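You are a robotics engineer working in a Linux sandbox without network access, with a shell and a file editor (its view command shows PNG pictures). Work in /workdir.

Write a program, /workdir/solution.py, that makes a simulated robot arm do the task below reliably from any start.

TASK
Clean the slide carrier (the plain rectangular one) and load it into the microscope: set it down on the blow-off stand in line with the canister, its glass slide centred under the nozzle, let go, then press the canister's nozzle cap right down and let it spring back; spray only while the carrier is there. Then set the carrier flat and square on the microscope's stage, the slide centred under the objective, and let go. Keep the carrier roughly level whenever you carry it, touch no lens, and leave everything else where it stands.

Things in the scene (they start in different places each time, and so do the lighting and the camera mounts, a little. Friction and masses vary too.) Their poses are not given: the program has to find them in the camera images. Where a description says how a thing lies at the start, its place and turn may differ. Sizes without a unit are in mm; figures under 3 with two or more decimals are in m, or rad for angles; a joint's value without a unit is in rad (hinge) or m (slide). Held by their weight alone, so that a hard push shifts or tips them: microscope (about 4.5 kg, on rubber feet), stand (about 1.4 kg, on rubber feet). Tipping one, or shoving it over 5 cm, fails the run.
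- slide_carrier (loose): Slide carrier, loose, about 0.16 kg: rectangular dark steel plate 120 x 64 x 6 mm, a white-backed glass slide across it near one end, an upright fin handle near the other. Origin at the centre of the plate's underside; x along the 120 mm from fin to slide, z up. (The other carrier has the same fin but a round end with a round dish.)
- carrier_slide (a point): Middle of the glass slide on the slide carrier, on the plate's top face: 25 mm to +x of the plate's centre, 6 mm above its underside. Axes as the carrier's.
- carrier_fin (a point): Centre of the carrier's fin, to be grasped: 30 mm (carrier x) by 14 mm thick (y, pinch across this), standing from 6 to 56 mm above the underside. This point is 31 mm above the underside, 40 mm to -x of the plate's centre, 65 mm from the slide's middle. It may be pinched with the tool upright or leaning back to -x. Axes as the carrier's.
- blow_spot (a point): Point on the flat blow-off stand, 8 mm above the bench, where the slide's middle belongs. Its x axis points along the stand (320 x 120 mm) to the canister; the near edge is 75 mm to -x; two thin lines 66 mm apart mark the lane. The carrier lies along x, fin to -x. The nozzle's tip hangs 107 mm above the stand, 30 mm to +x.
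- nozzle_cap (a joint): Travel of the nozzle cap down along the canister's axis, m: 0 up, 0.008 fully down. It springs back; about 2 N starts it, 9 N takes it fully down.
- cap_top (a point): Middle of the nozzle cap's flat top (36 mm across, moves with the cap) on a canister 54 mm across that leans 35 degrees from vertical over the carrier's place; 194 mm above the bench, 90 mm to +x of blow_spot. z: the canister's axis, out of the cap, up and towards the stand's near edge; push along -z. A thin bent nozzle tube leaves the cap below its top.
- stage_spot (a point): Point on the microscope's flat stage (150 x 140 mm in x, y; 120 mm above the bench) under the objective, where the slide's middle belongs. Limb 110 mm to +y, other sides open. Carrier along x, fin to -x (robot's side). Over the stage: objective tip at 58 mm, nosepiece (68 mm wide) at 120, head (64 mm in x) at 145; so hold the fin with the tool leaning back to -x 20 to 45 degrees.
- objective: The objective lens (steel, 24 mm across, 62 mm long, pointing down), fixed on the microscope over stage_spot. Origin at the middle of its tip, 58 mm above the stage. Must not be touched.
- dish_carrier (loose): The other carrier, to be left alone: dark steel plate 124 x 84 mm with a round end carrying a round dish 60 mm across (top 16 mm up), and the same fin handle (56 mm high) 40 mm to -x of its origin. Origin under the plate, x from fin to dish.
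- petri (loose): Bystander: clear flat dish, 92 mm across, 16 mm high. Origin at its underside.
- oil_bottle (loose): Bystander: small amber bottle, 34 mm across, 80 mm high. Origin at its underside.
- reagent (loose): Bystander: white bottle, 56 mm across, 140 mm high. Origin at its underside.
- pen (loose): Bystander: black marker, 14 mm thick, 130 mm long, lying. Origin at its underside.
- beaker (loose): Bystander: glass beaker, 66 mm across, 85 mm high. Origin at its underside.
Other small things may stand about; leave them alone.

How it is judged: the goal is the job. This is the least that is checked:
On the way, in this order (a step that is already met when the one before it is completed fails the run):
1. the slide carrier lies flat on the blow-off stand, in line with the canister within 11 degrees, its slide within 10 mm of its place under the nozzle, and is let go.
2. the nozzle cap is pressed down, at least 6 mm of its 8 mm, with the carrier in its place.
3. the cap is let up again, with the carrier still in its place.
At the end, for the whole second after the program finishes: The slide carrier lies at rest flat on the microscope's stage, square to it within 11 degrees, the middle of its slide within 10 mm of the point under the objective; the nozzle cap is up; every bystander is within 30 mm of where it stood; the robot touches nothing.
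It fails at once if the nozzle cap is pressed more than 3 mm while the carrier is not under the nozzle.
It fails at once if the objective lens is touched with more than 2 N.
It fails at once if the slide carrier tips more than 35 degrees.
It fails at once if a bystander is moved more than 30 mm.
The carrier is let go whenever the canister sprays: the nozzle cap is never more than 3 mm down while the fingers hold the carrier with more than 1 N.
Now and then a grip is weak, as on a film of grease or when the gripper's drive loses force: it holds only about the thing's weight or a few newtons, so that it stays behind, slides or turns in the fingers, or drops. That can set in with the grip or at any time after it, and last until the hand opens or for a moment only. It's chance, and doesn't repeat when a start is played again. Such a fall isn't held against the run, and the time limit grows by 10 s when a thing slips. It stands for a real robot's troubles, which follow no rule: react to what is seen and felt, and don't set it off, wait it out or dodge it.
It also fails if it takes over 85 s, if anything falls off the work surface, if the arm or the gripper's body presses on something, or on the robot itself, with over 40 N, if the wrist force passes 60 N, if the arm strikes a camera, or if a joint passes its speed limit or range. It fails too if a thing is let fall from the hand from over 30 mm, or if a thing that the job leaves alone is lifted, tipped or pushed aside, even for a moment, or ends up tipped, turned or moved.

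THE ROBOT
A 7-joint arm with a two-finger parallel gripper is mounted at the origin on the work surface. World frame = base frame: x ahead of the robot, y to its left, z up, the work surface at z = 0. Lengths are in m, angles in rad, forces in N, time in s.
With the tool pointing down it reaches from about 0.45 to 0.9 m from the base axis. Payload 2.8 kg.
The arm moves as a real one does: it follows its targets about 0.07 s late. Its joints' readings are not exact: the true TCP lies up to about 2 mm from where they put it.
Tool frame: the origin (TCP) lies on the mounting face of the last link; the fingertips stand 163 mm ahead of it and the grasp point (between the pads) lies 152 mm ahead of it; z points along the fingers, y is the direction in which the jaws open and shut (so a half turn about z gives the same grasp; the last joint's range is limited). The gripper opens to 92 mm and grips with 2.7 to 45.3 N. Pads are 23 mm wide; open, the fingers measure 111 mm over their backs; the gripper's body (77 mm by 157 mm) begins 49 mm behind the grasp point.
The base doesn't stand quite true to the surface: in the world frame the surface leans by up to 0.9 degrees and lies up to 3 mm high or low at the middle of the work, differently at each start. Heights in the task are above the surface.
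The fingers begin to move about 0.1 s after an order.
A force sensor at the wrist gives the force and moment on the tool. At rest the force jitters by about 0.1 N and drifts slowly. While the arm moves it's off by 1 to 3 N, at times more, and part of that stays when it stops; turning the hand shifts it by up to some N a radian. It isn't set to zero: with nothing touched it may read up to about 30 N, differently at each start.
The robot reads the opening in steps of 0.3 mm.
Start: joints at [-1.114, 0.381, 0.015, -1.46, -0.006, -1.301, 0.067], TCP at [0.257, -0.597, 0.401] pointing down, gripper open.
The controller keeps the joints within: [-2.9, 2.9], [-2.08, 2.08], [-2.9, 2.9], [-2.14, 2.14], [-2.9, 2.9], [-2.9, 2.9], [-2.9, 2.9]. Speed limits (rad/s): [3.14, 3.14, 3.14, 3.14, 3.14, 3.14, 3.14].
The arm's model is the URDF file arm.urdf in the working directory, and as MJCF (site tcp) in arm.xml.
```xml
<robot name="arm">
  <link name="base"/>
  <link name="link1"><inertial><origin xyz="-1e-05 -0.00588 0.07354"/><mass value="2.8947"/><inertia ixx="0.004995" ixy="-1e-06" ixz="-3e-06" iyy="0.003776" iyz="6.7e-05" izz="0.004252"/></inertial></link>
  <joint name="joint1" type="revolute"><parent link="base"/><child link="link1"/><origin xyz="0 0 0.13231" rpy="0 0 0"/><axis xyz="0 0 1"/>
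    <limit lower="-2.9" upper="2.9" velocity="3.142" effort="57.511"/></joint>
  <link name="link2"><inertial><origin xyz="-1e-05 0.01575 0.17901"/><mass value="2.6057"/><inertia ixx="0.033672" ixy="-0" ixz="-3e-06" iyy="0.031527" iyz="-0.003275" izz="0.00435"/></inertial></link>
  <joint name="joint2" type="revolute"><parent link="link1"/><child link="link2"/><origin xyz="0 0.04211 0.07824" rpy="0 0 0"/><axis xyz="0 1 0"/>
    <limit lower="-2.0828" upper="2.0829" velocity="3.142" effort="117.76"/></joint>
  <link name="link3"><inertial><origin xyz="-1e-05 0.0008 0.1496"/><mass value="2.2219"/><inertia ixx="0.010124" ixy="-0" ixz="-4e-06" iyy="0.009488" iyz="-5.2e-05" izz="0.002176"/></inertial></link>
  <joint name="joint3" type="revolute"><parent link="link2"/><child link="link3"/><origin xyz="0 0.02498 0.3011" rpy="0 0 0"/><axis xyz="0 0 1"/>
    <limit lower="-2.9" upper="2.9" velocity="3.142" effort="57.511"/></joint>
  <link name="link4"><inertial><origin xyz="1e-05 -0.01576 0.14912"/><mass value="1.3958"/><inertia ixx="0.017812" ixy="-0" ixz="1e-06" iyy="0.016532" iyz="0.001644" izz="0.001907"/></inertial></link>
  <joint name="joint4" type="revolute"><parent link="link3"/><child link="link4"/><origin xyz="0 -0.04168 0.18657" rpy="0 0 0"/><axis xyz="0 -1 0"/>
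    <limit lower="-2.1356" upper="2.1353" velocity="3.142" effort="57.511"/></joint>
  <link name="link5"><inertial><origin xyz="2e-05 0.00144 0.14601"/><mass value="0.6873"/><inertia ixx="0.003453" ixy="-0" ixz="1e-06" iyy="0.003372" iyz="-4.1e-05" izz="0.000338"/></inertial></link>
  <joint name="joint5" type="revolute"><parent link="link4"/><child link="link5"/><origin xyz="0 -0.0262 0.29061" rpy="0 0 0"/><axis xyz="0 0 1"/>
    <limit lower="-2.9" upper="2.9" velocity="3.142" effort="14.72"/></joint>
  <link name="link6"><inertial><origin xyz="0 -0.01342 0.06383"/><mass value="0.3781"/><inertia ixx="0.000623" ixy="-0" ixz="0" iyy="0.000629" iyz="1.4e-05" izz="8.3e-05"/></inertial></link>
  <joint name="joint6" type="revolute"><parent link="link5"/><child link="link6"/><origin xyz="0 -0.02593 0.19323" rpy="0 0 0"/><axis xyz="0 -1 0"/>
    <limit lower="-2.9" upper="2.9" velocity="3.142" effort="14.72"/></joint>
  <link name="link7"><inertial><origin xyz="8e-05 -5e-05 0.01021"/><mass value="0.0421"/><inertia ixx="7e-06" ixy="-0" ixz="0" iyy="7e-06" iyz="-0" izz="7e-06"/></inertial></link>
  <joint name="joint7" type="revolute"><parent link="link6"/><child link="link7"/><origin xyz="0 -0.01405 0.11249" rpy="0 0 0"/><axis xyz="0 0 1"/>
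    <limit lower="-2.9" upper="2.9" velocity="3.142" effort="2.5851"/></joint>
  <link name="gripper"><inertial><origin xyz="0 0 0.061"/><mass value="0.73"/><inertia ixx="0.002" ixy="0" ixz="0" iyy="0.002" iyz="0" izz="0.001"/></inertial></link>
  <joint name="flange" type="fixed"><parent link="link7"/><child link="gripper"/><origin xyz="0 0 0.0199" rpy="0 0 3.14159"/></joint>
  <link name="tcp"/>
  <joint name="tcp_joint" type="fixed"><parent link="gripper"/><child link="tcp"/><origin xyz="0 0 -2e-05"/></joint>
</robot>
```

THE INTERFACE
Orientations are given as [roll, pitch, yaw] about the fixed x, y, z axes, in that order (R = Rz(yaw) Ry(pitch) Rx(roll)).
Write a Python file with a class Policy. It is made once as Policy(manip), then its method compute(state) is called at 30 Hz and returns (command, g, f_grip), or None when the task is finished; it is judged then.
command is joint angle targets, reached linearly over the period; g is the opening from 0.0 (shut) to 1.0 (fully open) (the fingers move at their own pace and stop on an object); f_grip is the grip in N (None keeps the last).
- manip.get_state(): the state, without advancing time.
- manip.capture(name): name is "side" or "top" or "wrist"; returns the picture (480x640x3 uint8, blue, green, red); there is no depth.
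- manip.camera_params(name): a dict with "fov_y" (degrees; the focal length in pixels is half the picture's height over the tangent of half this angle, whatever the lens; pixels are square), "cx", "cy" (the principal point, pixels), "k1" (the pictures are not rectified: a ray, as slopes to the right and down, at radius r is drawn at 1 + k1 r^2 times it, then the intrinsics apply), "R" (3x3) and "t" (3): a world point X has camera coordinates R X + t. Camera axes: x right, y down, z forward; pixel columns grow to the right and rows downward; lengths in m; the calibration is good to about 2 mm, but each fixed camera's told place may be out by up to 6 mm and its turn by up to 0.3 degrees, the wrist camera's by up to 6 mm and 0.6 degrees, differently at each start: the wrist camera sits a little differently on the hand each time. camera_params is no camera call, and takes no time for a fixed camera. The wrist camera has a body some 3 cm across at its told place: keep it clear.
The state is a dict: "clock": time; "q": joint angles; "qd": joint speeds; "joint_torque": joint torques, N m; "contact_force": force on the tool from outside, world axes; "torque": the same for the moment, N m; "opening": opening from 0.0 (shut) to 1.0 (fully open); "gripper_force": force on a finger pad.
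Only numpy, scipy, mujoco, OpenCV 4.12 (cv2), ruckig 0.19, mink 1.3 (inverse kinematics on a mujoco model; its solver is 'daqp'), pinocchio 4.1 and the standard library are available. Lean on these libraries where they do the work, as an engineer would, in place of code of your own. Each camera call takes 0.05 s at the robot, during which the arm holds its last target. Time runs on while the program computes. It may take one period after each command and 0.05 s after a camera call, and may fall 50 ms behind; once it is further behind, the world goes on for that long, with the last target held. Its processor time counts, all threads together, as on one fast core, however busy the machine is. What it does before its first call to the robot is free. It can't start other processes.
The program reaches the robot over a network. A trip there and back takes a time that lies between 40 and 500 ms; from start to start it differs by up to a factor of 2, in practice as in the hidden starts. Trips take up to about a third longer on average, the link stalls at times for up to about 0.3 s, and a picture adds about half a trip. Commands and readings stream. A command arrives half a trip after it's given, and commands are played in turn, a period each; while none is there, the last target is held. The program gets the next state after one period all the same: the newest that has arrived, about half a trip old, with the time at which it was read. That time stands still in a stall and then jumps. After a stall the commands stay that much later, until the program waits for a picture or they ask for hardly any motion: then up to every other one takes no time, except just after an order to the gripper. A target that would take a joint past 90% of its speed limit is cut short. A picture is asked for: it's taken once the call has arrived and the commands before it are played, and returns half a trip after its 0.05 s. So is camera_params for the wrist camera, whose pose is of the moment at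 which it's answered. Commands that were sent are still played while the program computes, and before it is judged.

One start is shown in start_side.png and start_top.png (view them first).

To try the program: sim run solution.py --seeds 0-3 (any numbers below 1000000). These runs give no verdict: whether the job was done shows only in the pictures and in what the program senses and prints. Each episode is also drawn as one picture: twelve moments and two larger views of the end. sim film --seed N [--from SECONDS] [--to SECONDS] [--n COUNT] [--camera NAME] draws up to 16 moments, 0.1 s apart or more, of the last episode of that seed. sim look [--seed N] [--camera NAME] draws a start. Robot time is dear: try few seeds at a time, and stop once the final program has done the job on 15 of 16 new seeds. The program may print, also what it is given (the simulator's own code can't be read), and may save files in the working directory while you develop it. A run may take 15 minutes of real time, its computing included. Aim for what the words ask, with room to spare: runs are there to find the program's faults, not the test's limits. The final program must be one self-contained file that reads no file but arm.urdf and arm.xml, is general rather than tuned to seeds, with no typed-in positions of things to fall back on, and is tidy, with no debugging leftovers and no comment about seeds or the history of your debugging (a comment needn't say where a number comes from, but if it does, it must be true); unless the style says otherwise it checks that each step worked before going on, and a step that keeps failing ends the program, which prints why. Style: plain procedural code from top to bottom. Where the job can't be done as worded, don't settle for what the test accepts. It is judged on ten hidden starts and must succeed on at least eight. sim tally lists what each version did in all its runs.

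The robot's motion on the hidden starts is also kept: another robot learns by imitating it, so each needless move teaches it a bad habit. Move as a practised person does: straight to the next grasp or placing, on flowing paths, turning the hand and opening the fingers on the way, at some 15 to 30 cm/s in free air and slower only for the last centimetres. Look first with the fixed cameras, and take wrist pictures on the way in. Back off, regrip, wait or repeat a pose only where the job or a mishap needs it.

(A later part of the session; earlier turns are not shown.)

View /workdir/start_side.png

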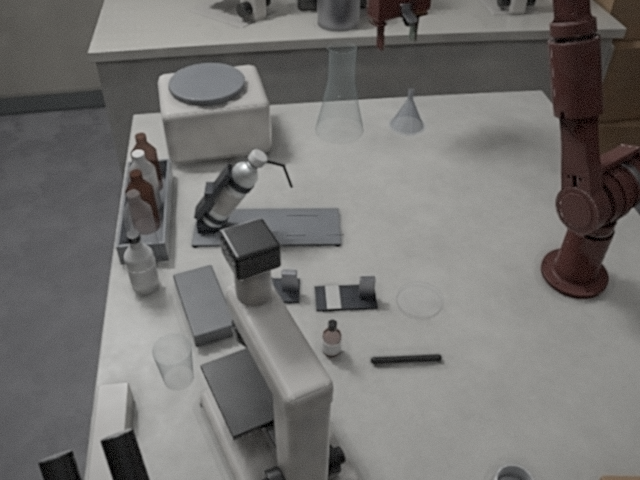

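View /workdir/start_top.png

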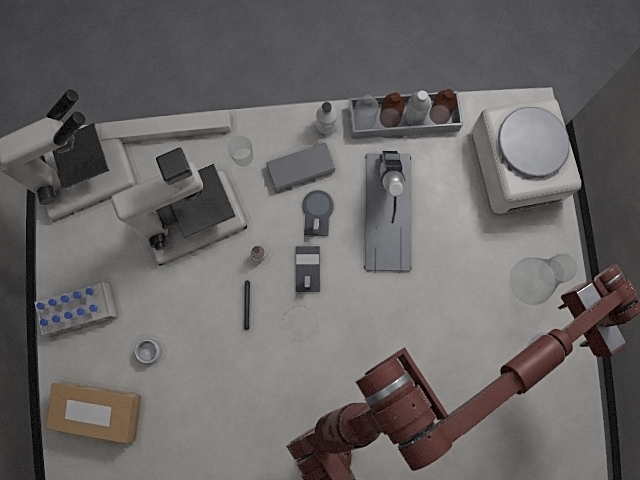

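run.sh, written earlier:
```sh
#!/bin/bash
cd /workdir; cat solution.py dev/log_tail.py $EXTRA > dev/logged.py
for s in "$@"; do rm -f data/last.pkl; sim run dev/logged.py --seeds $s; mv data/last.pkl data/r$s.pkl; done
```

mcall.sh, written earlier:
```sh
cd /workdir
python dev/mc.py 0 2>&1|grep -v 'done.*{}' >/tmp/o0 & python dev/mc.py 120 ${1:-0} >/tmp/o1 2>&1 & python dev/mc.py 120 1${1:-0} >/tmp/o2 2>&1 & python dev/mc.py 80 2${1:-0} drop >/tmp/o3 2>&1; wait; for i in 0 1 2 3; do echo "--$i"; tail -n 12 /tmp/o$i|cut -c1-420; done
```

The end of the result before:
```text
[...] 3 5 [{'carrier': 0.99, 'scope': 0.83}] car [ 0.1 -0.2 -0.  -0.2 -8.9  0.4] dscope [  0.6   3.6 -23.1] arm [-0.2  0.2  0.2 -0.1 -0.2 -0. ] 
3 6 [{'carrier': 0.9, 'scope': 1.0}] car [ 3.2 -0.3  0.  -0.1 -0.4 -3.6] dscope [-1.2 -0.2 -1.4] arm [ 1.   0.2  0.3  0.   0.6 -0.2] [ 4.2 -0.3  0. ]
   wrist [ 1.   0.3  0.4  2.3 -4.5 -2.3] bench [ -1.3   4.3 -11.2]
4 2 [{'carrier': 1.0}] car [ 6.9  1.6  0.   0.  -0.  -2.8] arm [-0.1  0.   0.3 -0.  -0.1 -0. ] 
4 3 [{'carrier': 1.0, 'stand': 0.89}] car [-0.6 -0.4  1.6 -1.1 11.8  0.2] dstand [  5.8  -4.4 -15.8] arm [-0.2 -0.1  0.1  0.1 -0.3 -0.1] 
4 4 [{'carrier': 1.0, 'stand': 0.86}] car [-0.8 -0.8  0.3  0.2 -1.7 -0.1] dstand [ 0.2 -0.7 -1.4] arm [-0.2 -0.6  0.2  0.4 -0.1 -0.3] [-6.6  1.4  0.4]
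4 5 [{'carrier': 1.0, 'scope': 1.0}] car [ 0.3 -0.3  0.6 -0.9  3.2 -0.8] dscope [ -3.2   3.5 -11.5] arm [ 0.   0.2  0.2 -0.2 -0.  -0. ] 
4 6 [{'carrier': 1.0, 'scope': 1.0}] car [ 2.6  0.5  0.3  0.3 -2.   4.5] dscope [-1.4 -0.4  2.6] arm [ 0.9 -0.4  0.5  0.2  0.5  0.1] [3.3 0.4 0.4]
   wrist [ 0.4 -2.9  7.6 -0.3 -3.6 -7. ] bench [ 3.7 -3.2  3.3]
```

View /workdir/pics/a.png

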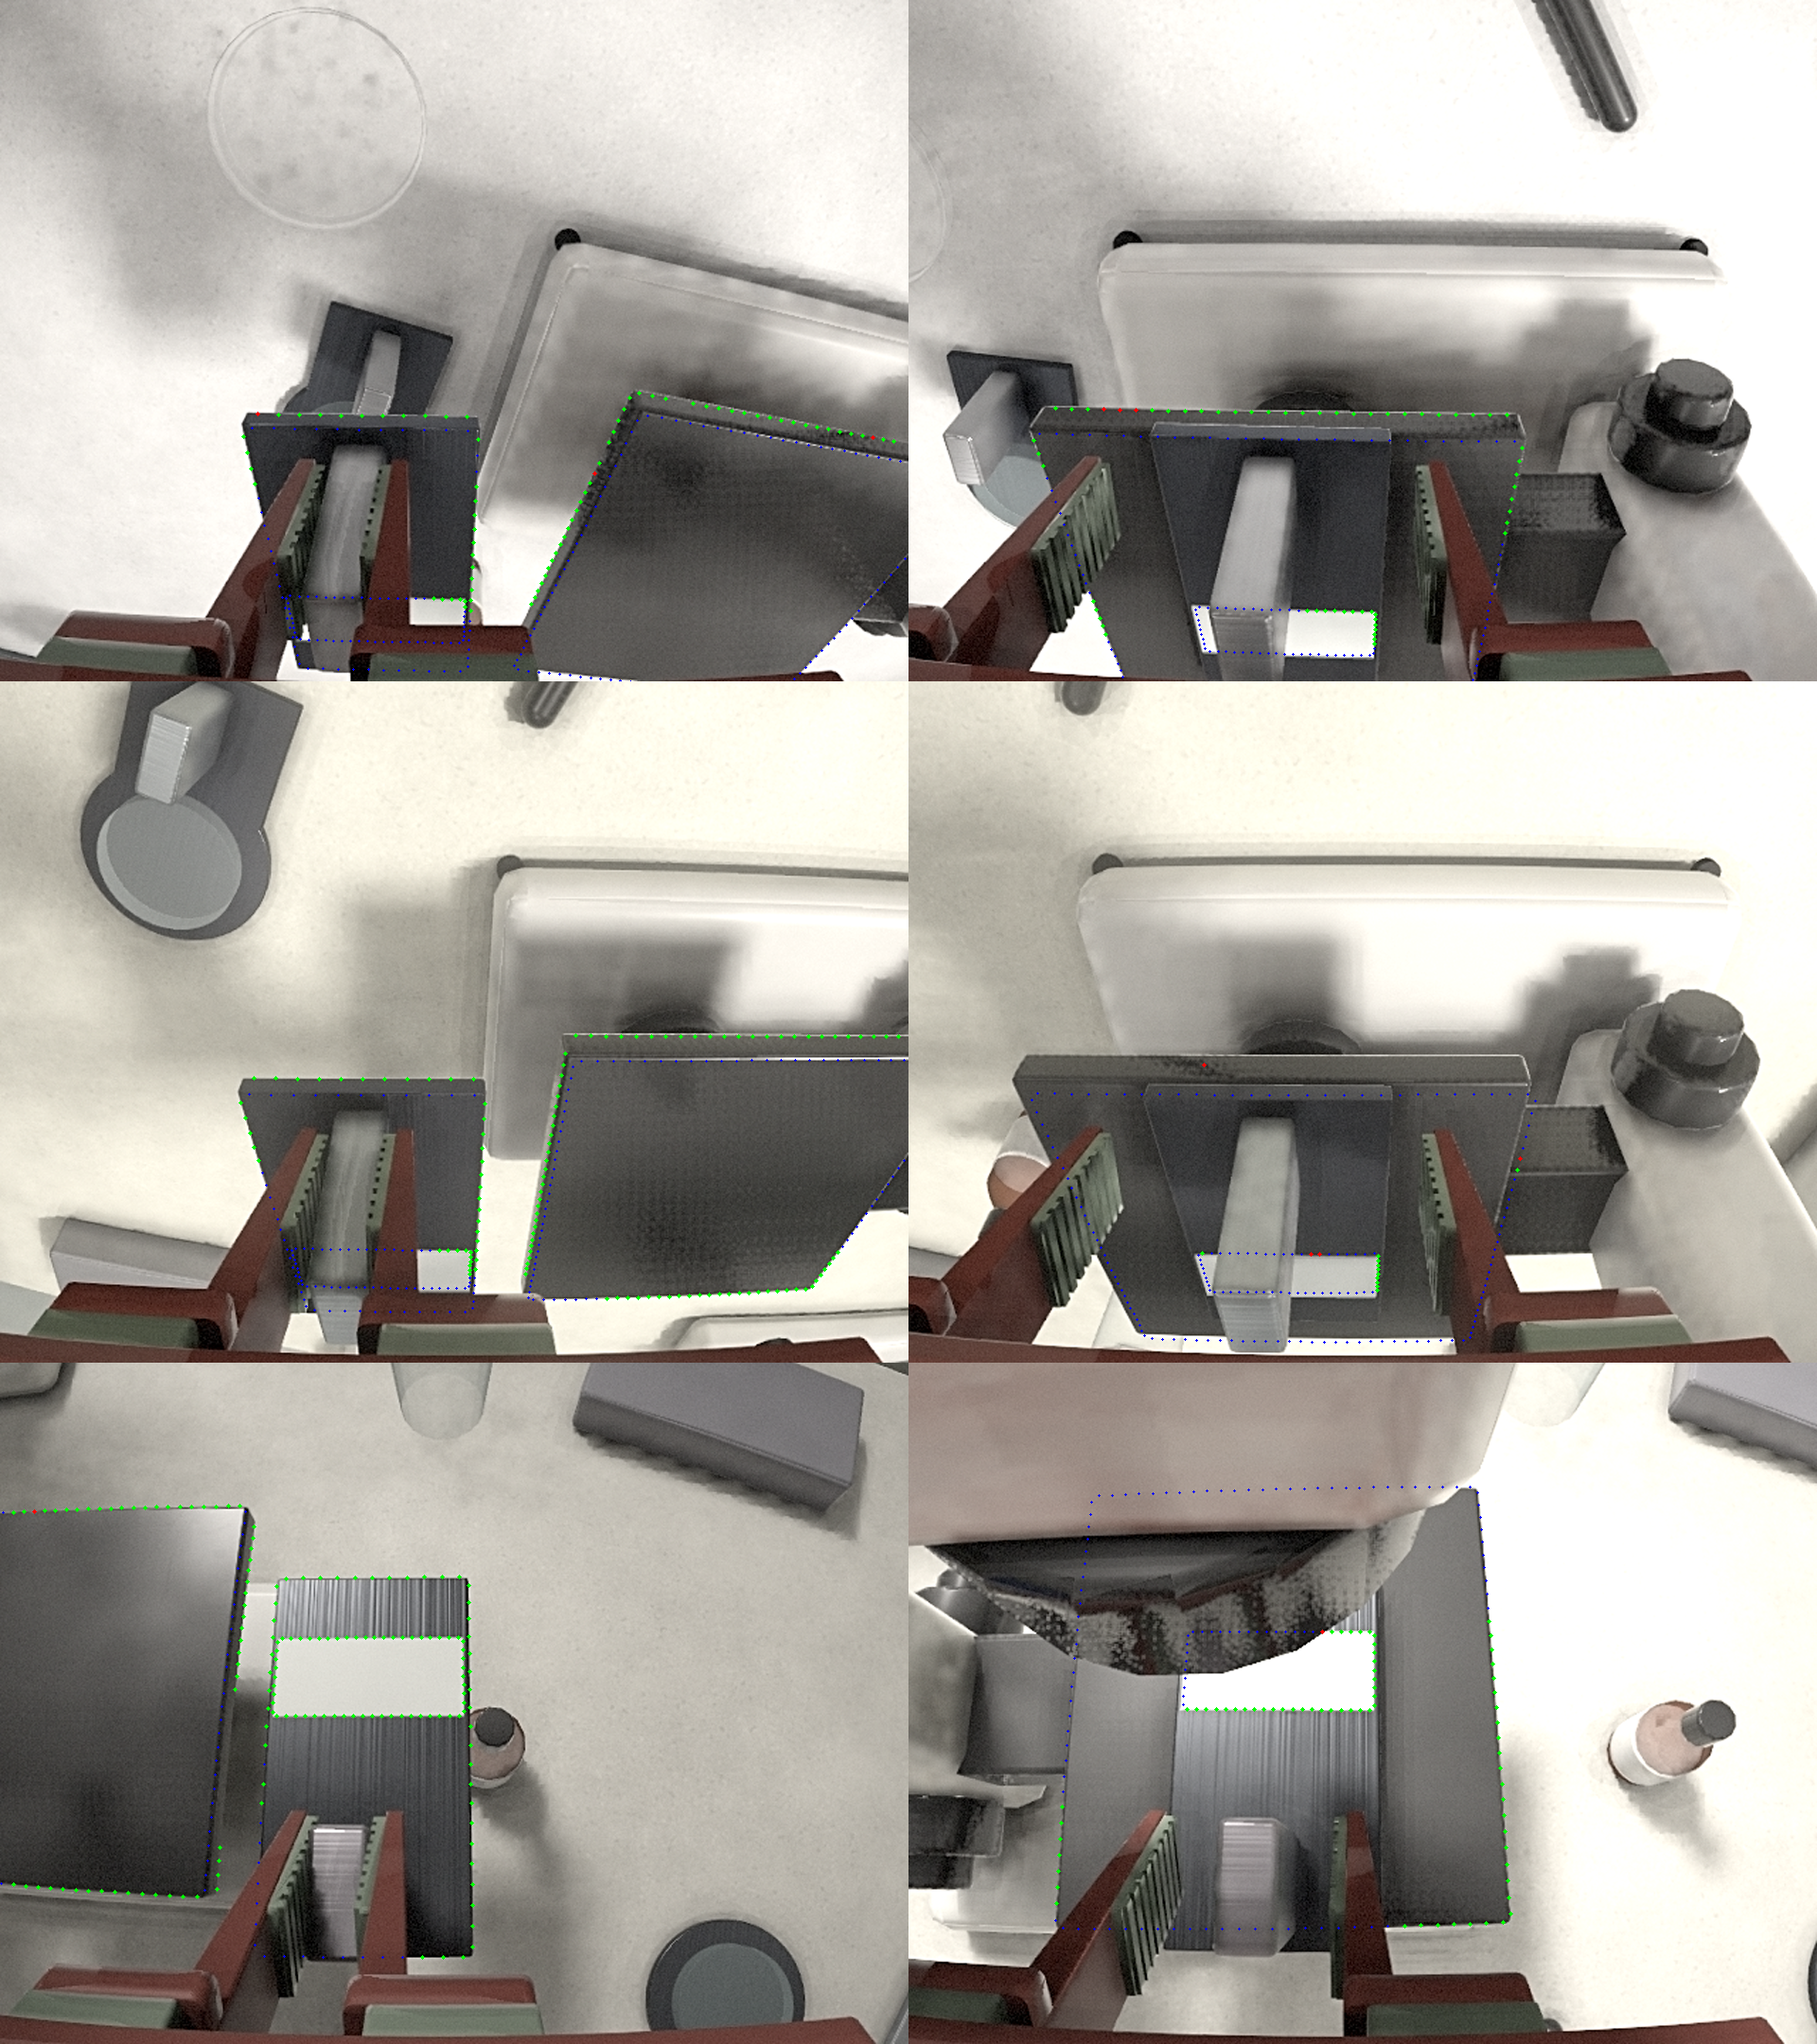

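```bash
cd /workdir && sed -i 's/0.005, side=0.012)/0.005, side=0.010)/' solution.py && cat > /tmp/d.py <<'EOF'
import sys;sys.path.insert(0,'/workdir');sys.path.insert(0,'/workdir/dev')
from replay import *
eo=S.edges_of
for s in (2,9,3,4):
  for i,v,p,sc,th in replay(s,7,False):
    if i in(4,6): continue
    vars(S.scene).update(sc)
    S.edges_of=lambda t,v:S.PLATE
    S.scene.cov=np.eye(48)*1e-12;S.believe('carrier',S.scene.x[S.PARTS['carrier']].copy(),[.003]*3+[.003,.01,.02])
    S.fit(v,['carrier'],(3,2,2))
    T=S.world_to_camera(v,S.scene.x)@S.where('carrier',None,v);eye=np.linalg.inv(T)[:3,3]+S.PINCH;o=[]
    for name,m,ax in(('near',np.isclose(S.SLIDE[:,0]+S.PINCH[0],.012),0),('far',np.isclose(S.SLIDE[:,0]+S.PINCH[0],.038),0),('+y',np.isclose(S.SLIDE[:,1],.03),1),('-y',np.isclose(S.SLIDE[:,1],-.03),1)):
        S.edges_of=lambda t,v:S.SLIDE[m]
        pt,n,f,_=S.match_edges(v,'carrier',S.scene.x,6)
        if len(pt)<2: o.append(name+' -');continue
        a=S.project(v,S.apply(T,pt));b=S.project(v,S.apply(T,pt+np.eye(3)[ax]*.001))
        o.append(f'{name} {np.median(((f-a)*n).sum(1)/((b-a)*n).sum(1))+(pt+S.PINCH)[0,ax]*1000:.2f}')
    S.edges_of=eo;print(s,i,(eye*1000).round(),o)
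L=pickle.load(open('data/r9.pkl','rb'));M=pickle.load(open('data/r3.pkl','rb'))
cv2.imwrite('pics/a.png',np.vstack([cv2.resize(x,None,fx=7,fy=7,interpolation=cv2.INTER_CUBIC) for x in(L['pics'][6]['im'][385:465,170:370],M['pics'][5]['im'][180:260,160:360])]))
EOF
python /tmp/d.py; python dev/tr.py 3 22.7 23.4 | cut -c1-110
```

View /workdir/pics/a.png

```text
2 2 [ 45. -21. 289.] ['near 11.90', 'far 38.13', '+y 30.19', '-y -29.97']
2 3 [ 41. -24. 187.] ['near 11.85', 'far 38.05', '+y 30.25', '-y -29.98']
2 5 [-171.   23.  138.] ['near 11.64', 'far -', '+y 30.27', '-y -']
9 2 [ 38. -19. 286.] ['near 11.94', 'far 38.03', '+y 29.99', '-y -29.98']
9 3 [ 35. -22. 185.] ['near 11.78', 'far 38.09', '+y 30.28', '-y -30.00']
9 5 [-178.   22.  121.] ['near 12.04', 'far -', '+y 30.28', '-y -']
3 2 [ 53. -30. 272.] ['near 11.97', 'far 38.17', '+y 30.14', '-y -30.08']
3 3 [ 57. -24. 172.] ['near 11.86', 'far 38.13', '+y 30.28', '-y -30.08']
3 5 [-36. -24. 201.] ['near 11.88', 'far 37.92', '+y 29.99', '-y -30.19']
4 2 [ 28. -24. 287.] ['near 11.92', 'far 38.02', '+y 29.94', '-y -30.03']
4 3 [ 33. -24. 190.] ['near 11.85', 'far 38.01', '+y 30.18', '-y -30.04']
4 5 [-43. -24. 207.] ['near 11.85', 'far 38.33', '+y 30.17', '-y -30.16']
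cpu [(np.float64(0.0), 0.47), (np.float64(3.6), 0.05), (np.float64(5.0), 0.03), (np.float64(7.2), 0.13), (np.f
22.717 [494.  253.7 168.2] [492.9 254.2 166. ] [ 0.2 -1.  -1.7] [-0.19   0.477 -0.078] 14.0 24.0
22.742 [494.1 253.7 168.2] [492.9 254.3 165.7] [ 0.1 -0.2 -1.7] [-0.132  0.518 -0.033] 14.0 24.0
22.792 [494.1 254.  167.7] [493.  254.3 165.5] [-0.4  0.3 -2. ] [-0.108  0.54  -0.011] 14.0 24.0
22.817 [494.  254.1 167.5] [493.  254.3 165.2] [-0.6 -0.2 -2. ] [-0.101  0.534 -0.012] 14.0 24.0
22.858 [493.9 254.2 167.1] [493.  254.4 164.9] [-0.3 -0.  -2.4] [-0.102  0.529 -0.014] 14.0 24.0
22.892 [493.8 254.3 166.7] [493.  254.4 164.7] [-0.9  0.3 -2. ] [-0.109  0.526 -0.011] 14.0 24.0
22.925 [493.7 254.3 166.3] [493.1 254.4 164.4] [-0.3 -0.  -1.4] [-0.106  0.529 -0.022] 14.0 24.0
22.958 [493.8 254.3 166.1] [493.1 254.4 164.1] [-0.9 -0.3 -0.6] [-0.048  0.408 -0.011] 14.0 24.0
22.992 [493.9 254.4 166. ] [493.1 254.5 163.9] [-0.6 -0.3 -0.6] [-0.037  0.347 -0.019] 14.0 24.0
23.017 [494.  254.4 165.9] [493.2 254.5 163.6] [-0.7 -0.5  0.3] [ 0.006  0.314 -0.012] 14.0 24.0
23.058 [494.2 254.5 165.9] [493.2 254.5 163.6] [-1.4 -0.3  1.9] [ 0.059  0.271 -0.005] 14.0 24.0
23.083 [494.4 254.5 165.9] [493.2 254.5 163.6] [-1.6 -0.4  2.8] [ 0.079  0.237 -0.012] 14.0 24.0
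23.117 [494.5 254.6 165.8] [493.2 254.5 163.6] [-1.7 -0.5  3.8] [0.123 0.209 0.004] 14.0 24.0
23.158 [494.7 254.6 165.8] [493.2 254.5 163.6] [-2.2 -0.8  5.7] [0.179 0.144 0.008] 14.0 24.0
23.192 [494.8 254.6 165.7] [493.2 254.5 163.6] [-2.4 -0.6  6.2] [0.199 0.136 0.018] 14.0 24.0
23.225 [494.8 254.6 165.7] [493.2 254.5 163.6] [-2.3 -0.7  6.6] [0.198 0.136 0.017] 14.0 24.0
23.250 [494.5 254.6 165.2] [493.2 254.5 163.6] [-0.2  0.3 -0.5] [-0.06   0.345 -0.008] 15.8 0.0
23.292 [493.8 254.6 164.3] [493.2 254.5 163.6] [-0.4 -0.  -0.6] [-0.058  0.351 -0.013] 22.8 0.0
23.317 [493.7 254.7 164.1] [493.2 254.5 163.6] [-0.1 -0.2 -0.2] [-0.066  0.345 -0.009] 28.0 0.0
23.342 [493.6 254.7 164. ] [493.2 254.5 163.7] [ 0.  -0.4 -0.3] [-0.059  0.339 -0.019] 32.9 0.0
```

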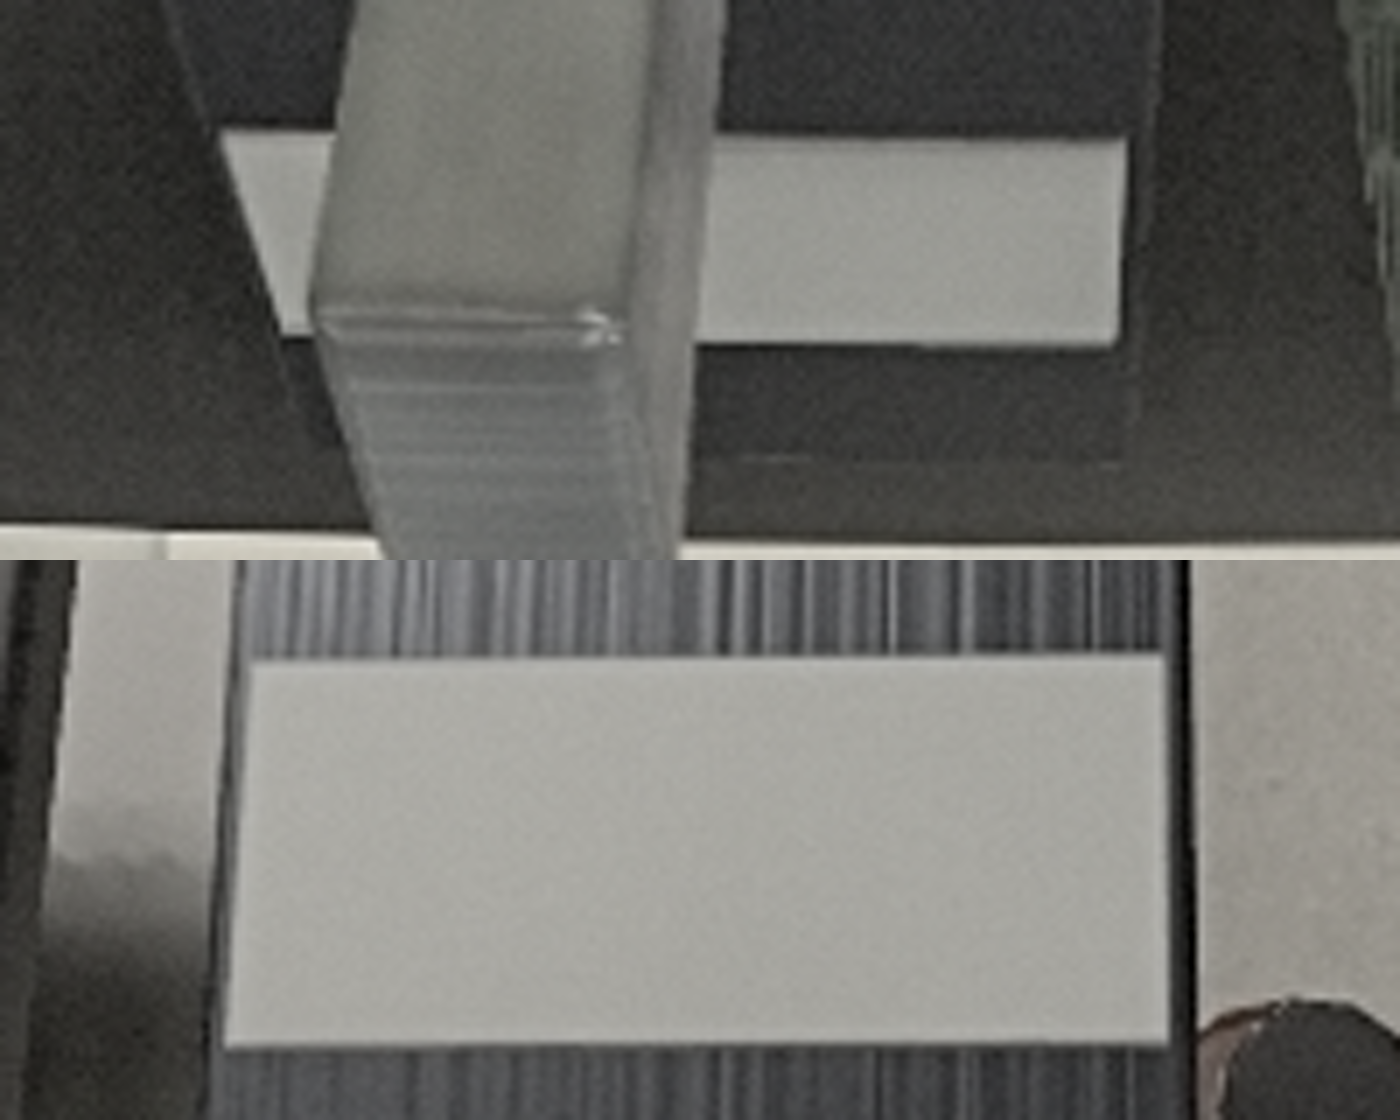

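```bash
cd /workdir && sed -i 's/SLIDE = rectangle(0.012, 0.038, 0.030, -0.030, 0.0075, 0.003)/SLIDE = rectangle(0.0118, 0.0382, 0.0302, -0.0302, 0.0075, 0.003)/' solution.py && python dev/replay.py 2:5,6 9:5,6 3 4 | grep -v "^. [234]" | cut -c1-220
```

View /workdir/pics/a.png

```text
2 5 [{'carrier': 0.94, 'scope': 0.96}] car [-0.3  0.2 -2.6  0.9  8.4 -2.9] dscope [-0.6  3.3 -3.7] arm [ 0.  -0.2  0.1  0.1  0.   0. ] 
2 6 [{'carrier': 1.0, 'scope': 0.98}] car [ 1.3  0.4  0.2 -0.4 -1.4 -2.8] dscope [-1.3 -0.7 -1.9] arm [-0.8  0.2 -0.3 -0.  -0.4 -0.3] [ 6.4 -0.3  0.4]
   wrist [0.8 3.9 4.7 0.7 1.7 4.5] bench [-2.2 10.1 -1.7]
9 5 [{'carrier': 1.0, 'scope': 0.99}] car [-0.5  0.2 -1.6  0.5 27.7  0.8] dscope [ -2.8   4.4 -10.4] arm [-0.1 -0.3 -0.2  0.1 -0.   0.1] 
9 6 [{'carrier': 0.87, 'scope': 0.98}] car [ 1.8  1.4  0.2  0.6 -2.6  2.2] dscope [-1.4 -1.8  2.1] arm [-1.   1.  -0.  -0.5 -0.4 -0.2] [11.1  1.   0.4]
   wrist [ 2.7  0.8  1.3  4.5 -0.8  1.1] bench [-1.1 -9.   9.6]
3 5 [{'carrier': 0.98, 'scope': 0.83}] car [ 0.5 -0.2  0.  -0.4 -2.6  0.3] dscope [  1.3   3.  -23.7] arm [-0.2  0.1  0.2 -0.  -0.2 -0.1] 
3 6 [{'carrier': 0.97, 'scope': 1.0}] car [ 3.  -0.3  0.1  0.2 -0.2 -5.7] dscope [-1.3  0.1 -1.7] arm [ 1.   0.4  0.3 -0.1  0.6 -0.2] [ 4.4 -0.   0.1]
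   wrist [ 1.   0.3  0.5  2.1 -4.7 -2.3] bench [-1.6  5.7 -9.8]
4 5 [{'carrier': 1.0, 'scope': 1.0}] car [ 0.7 -0.3  0.3 -0.8  6.8 -0.4] dscope [ -2.6   3.1 -11.5] arm [-0.   0.1  0.3 -0.2 -0.1 -0. ] 
4 6 [{'carrier': 1.0, 'scope': 1.0}] car [ 2.4  0.5  0.2  0.3 -1.2  1.1] dscope [-1.4 -0.1  2.6] arm [ 0.8 -0.1  0.5  0.1  0.5  0.1] [3.6 0.5 0.2]
   wrist [ 0.5 -2.9  7.7 -0.6 -4.1 -6.9] bench [ 3.5 -3.4  2.4]
```

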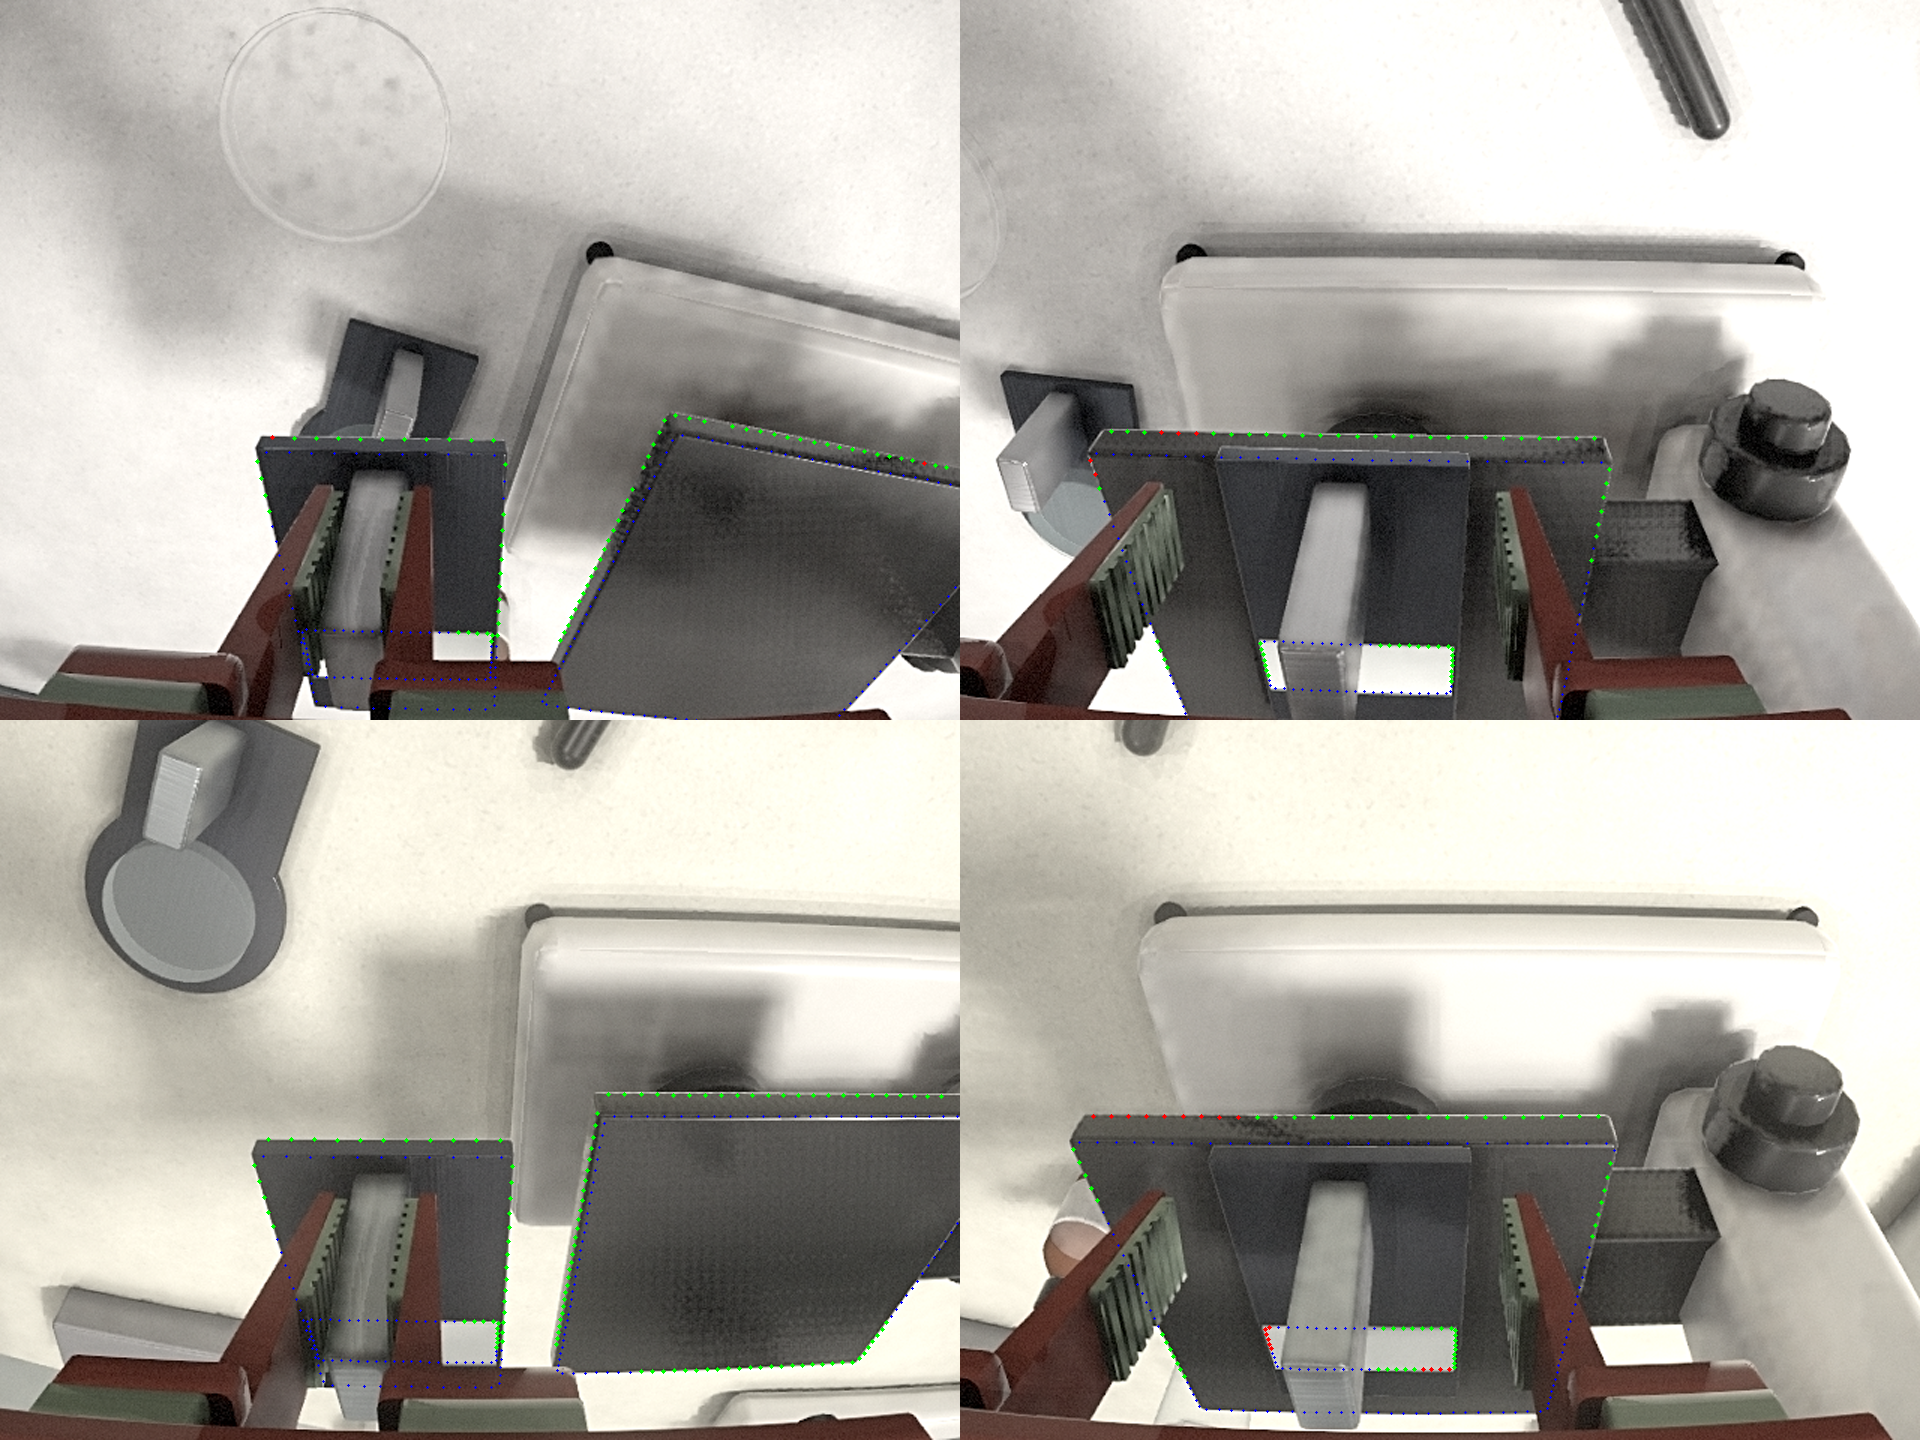

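```bash
cd /workdir && cat > /tmp/e.py <<'EOF'
from ed import Ed
with Ed() as e:
    e.rep("np.r_[0.008 * wrist / np.linalg.norm(wrist), np.zeros(5)], np.r_[np.zeros(6), 0.04]","np.r_[0.004 * wrist / np.linalg.norm(wrist), np.zeros(5)], np.r_[np.zeros(6), 0.025]")
    e.rep("for n in range(1, 20) for step in (outwards, swing))","for n in range(1, 36) for step in (swing, outwards))")
    e.rep('''where("scope") @ frame(rz=skew), loading[SWING])''','''where("scope") @ frame(-SKID, rz=skew), loading[SWING])''')
    e.rep('''(way_in if sag else way_in[1:])]
    yield from set_down([within_reach(pose, 0.005) for pose in way] + [rest], 0.13)''','''(way_in if sag else way_in[1:])]
    yield from set_down([within_reach(pose, 0.005) for pose in (*way, rest)], 0.13)''')
    e.rep('''FAR_SWING, NEAR_SWING = 0.35, 1.85
''','''SKID = 0.003                                         # a leaning hand gives way forwards as it sets down
FAR_SWING, NEAR_SWING = 0.35, 1.85
''')
EOF
PYTHONPATH=dev python /tmp/e.py; bash dev/mcall.sh 2>&1 | grep -v "done T" | cut -c1-330
cat > dev/inj.py <<'EOF'

_F=dict(start=None,kind=None,used=set())
def _arm(name):
    orig=globals()[name]
    def w(*a):
        if name in _PLAN and name not in _F['used']:
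            _F['used'].add(name);_F['kind'],d=_PLAN[name];_F['start']=robot.state['clock']+d
        return (yield from orig(*a))
    globals()[name]=w
_arm('carry_to_stand');_arm('carry_to_stage')
_P2=Policy
class Policy(_P2):
    def compute(s,st):
        r=super().compute(st)
        if r is None or _F['start'] is None or st['clock']<_F['start']: return r
        q,g,f=r;dt=st['clock']-_F['start']
        if g>.2 or (_F['kind']=='drop' and dt>.25) or (_F['kind']=='dip' and dt>.4): print('  fault over',round(st['clock'],2),round(dt,2));_F['start']=None;return r
        return (q,.2,f) if _F['kind']=='drop' else (q,g,2.7)
EOF
(echo; echo "_PLAN={'carry_to_stand':('weak',.6),'carry_to_stage':('weak',.8)}"; cat dev/inj.py) > dev/fa.py
(echo; echo "_PLAN={'carry_to_stand':('drop',.15),'carry_to_stage':('drop',.2)}"; cat dev/inj.py) > dev/fb.py
EXTRA=dev/fa.py dev/run.sh 5 2>&1 | cut -c1-200;  python dev/tr.py 5 >/dev/null
```

```text
--0
(array([ 33, 314, 317, 320]), array([19,  1,  1,  3])) mean [19.8778  2.7083  0.2083  1.6532 15.1992  1.    ] max [22.1333  3.      1.      1.9095 24.7636  1.    ]
{'c_plate-s_tube1': 17, 'h_cam-s_tube1': 15, 'h_cam-s_tube2': 15, 'h_cam-m_head': 18, 'h_cam-m_cube': 19, 'h_fing-m_stage': 17, 'h_body-s_cap': 24, 'h_body-s_can': 28, 'h_fing-s_tube1': 17, 'h_brk-m_head': 17, 'h_brk-m_nose': 9, 'h_brk-m_obj': 25, 'h_body-m_stage': 7, 'c_plate-m_base': 22, 'h_body-m_nose': 15, 'h_fing-m_obj': 26
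--1
(array([ 33, 314, 317, 320]), array([97,  1,  7, 15])) mean [19.7986  2.65    0.1917  1.6016 14.9761  1.    ] max [22.3333  3.      1.      1.9243 25.1364  1.    ]
{'c_plate-s_tube1': 16, 'h_cam-s_tube1': 7, 'h_cam-s_tube2': 7, 'h_fing-s_tube1': 17, 'h_brk-m_head': 17, 'h_brk-m_nose': 9, 'h_fing-m_stage': 17, 'h_cam-m_head': 18, 'h_cam-m_cube': 19, 'h_body-m_head': 18, 'h_body-m_nose': 15, 'h_body-s_can': 17, 'h_body-s_cap': 17, 'h_body-m_stage': 13, 'h_fing-m_obj': 26, 'h_brk-m_obj': 25, 
--2
31 [ 0.54  0.01 -0.7   0.5  -0.36 -0.24  0.43  0.31 -0.05] stopped: the arm cannot reach the stage with the hand leaning back T=8.1 grasps=1 spin=5 v=1.3 a=4 {}
(array([  5,  33, 314, 317, 320]), array([ 1, 86,  2,  5, 26])) mean [19.7517  2.625   0.275   1.6163 15.1411  0.9917] max [22.6333  3.      1.      1.9408 25.1063  1.    ]
{'c_plate-s_tube1': 17, 'h_cam-s_tube1': 13, 'h_cam-s_tube2': 13, 'h_fing-s_tube1': 17, 'h_fing-m_stage': 17, 'h_brk-m_head': 17, 'h_brk-m_nose': 9, 'h_brk-m_obj': 25, 'h_cam-m_head': 18, 'h_cam-m_cube': 19, 'c_plate-m_base': 17, 'h_body-m_stage': 6, 'h_fing-m_base': 25, 'h_body-m_head': 18, 'h_body-m_nose': 15, 'h_fing-m_obj': 
--3
2 [ 0.67 -0.13 -0.1   0.5  -0.34 -0.06  0.48  0.27  0.06] stopped: the hand ran into something T=16.6 grasps=3 spin=33 v=1.7 a=9 {}
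18 [ 0.68 -0.15 -0.29  0.43 -0.33 -0.18  0.54  0.18  0.28] stopped: the hand ran into something T=7.2 grasps=2 spin=5 v=1.2 a=5 {}
21 [ 0.7  -0.17 -0.33  0.47 -0.31 -0.29  0.57  0.28  0.15] stopped: the hand ran into something T=19.0 grasps=4 spin=33 v=1.6 a=17 {}
25 [ 0.61  0.11  0.42  0.46 -0.25 -0.27  0.45  0.25 -0.04] stopped: the hand cannot get at the carrier where it lies T=20.8 grasps=3 spin=317 v=1.8 a=20 {'c_plate-m_base': (-6, 19.3), 'c_fin-m_base': (8, 19.3)}
38 [ 0.67  0.02 -0.15  0.46 -0.34 -0.04  0.49  0.28  0.46] stopped: the hand ran into something T=7.7 grasps=2 spin=5 v=1.1 a=4 {}
71 [ 0.7  -0.07  0.64  0.52 -0.23  0.02  0.53  0.26  0.32] stopped: the hand cannot get at the carrier where it lies T=18.5 grasps=3 spin=33 v=1.3 a=8 {'c_plate-m_base': (-6, 17.4), 'c_fin-m_base': (-19, 17.4)}
77 [ 0.63 -0.06  0.24  0.43 -0.37 -0.13  0.44  0.28  0.31] stopped: the hand cannot get at the carrier where it lies T=17.8 grasps=2 spin=320 v=1.8 a=16 {'c_plate-m_base': (-6, 16.5), 'c_fin-m_base': (-2, 16.5)}
79 [ 0.5  -0.03 -0.35  0.45 -0.36  0.05  0.52  0.3   0.23] stopped: the hand ran into something T=6.9 grasps=2 spin=5 v=1.3 a=4 {}
(array([  5,  33, 314, 317, 320]), array([ 3, 59,  3,  3, 12])) mean [20.0046  3.2125  0.225   1.5911 13.1161  0.9   ] max [31.3     5.      1.      1.916  24.5528  1.    ]
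{'c_plate-s_tube1': 16, 'h_cam-s_tube1': 5, 'h_cam-s_tube2': 5, 'h_cam-m_head': 18, 'h_cam-m_cube': 19, 'h_fing-m_stage': 17, 'h_fing-s_tube1': 17, 'h_brk-s_tube1': 23, 'h_body-s_tube1': -9, 'h_body-s_tube2': -9, 'h_body-s_cap': 16, 'h_brk-s_tube2': 23, 'h_brk-m_head': 6, 'h_brk-m_nose': 9, 'h_body-m_head': 18, 'h_body-m_nose': 
seed 5: ran (20.77 s, 0.43 s of it while the program computed)
  peaks (forces smoothed over 0.04 s; joint_speed as a share of its limit): {'wrist_N': 13.8, 'joint_speed': 0.6}
  printed:
      0.39 fit wrist {'fingers': 0.9}
      0.60 fit top {'stand': 0.97, 'scope': 1.0, 'carrier': 1.0}
      4.72 fit wrist {'carrier': 0.97}
      8.46 fit wrist {'carrier': 0.99, 'stand': 0.9} [-0.3 -0.2 -0.2 -0.7 47.2 -1.9]
      fault over 10.04 3.44
      10.85 fit wrist {'carrier': 1.0, 'stand': 0.89}
    carrier on the stand: 1.2 mm and 0.3 degrees off
    cap pressed 9.7 mm with 13.4 N
    stopped: found no surface to set the carrier on
      bench [0.  0.  0.2 9.  1.9 0. ] wrist [ 1.7 -4.9  4.2  1.7 -1.3  1.5] pose [ 0.42 -0.19  0.04  0.61  0.18  0.    1.85]
seed 5 drawn, picture: /workdir/pics/film_32_5.png
1 run
```

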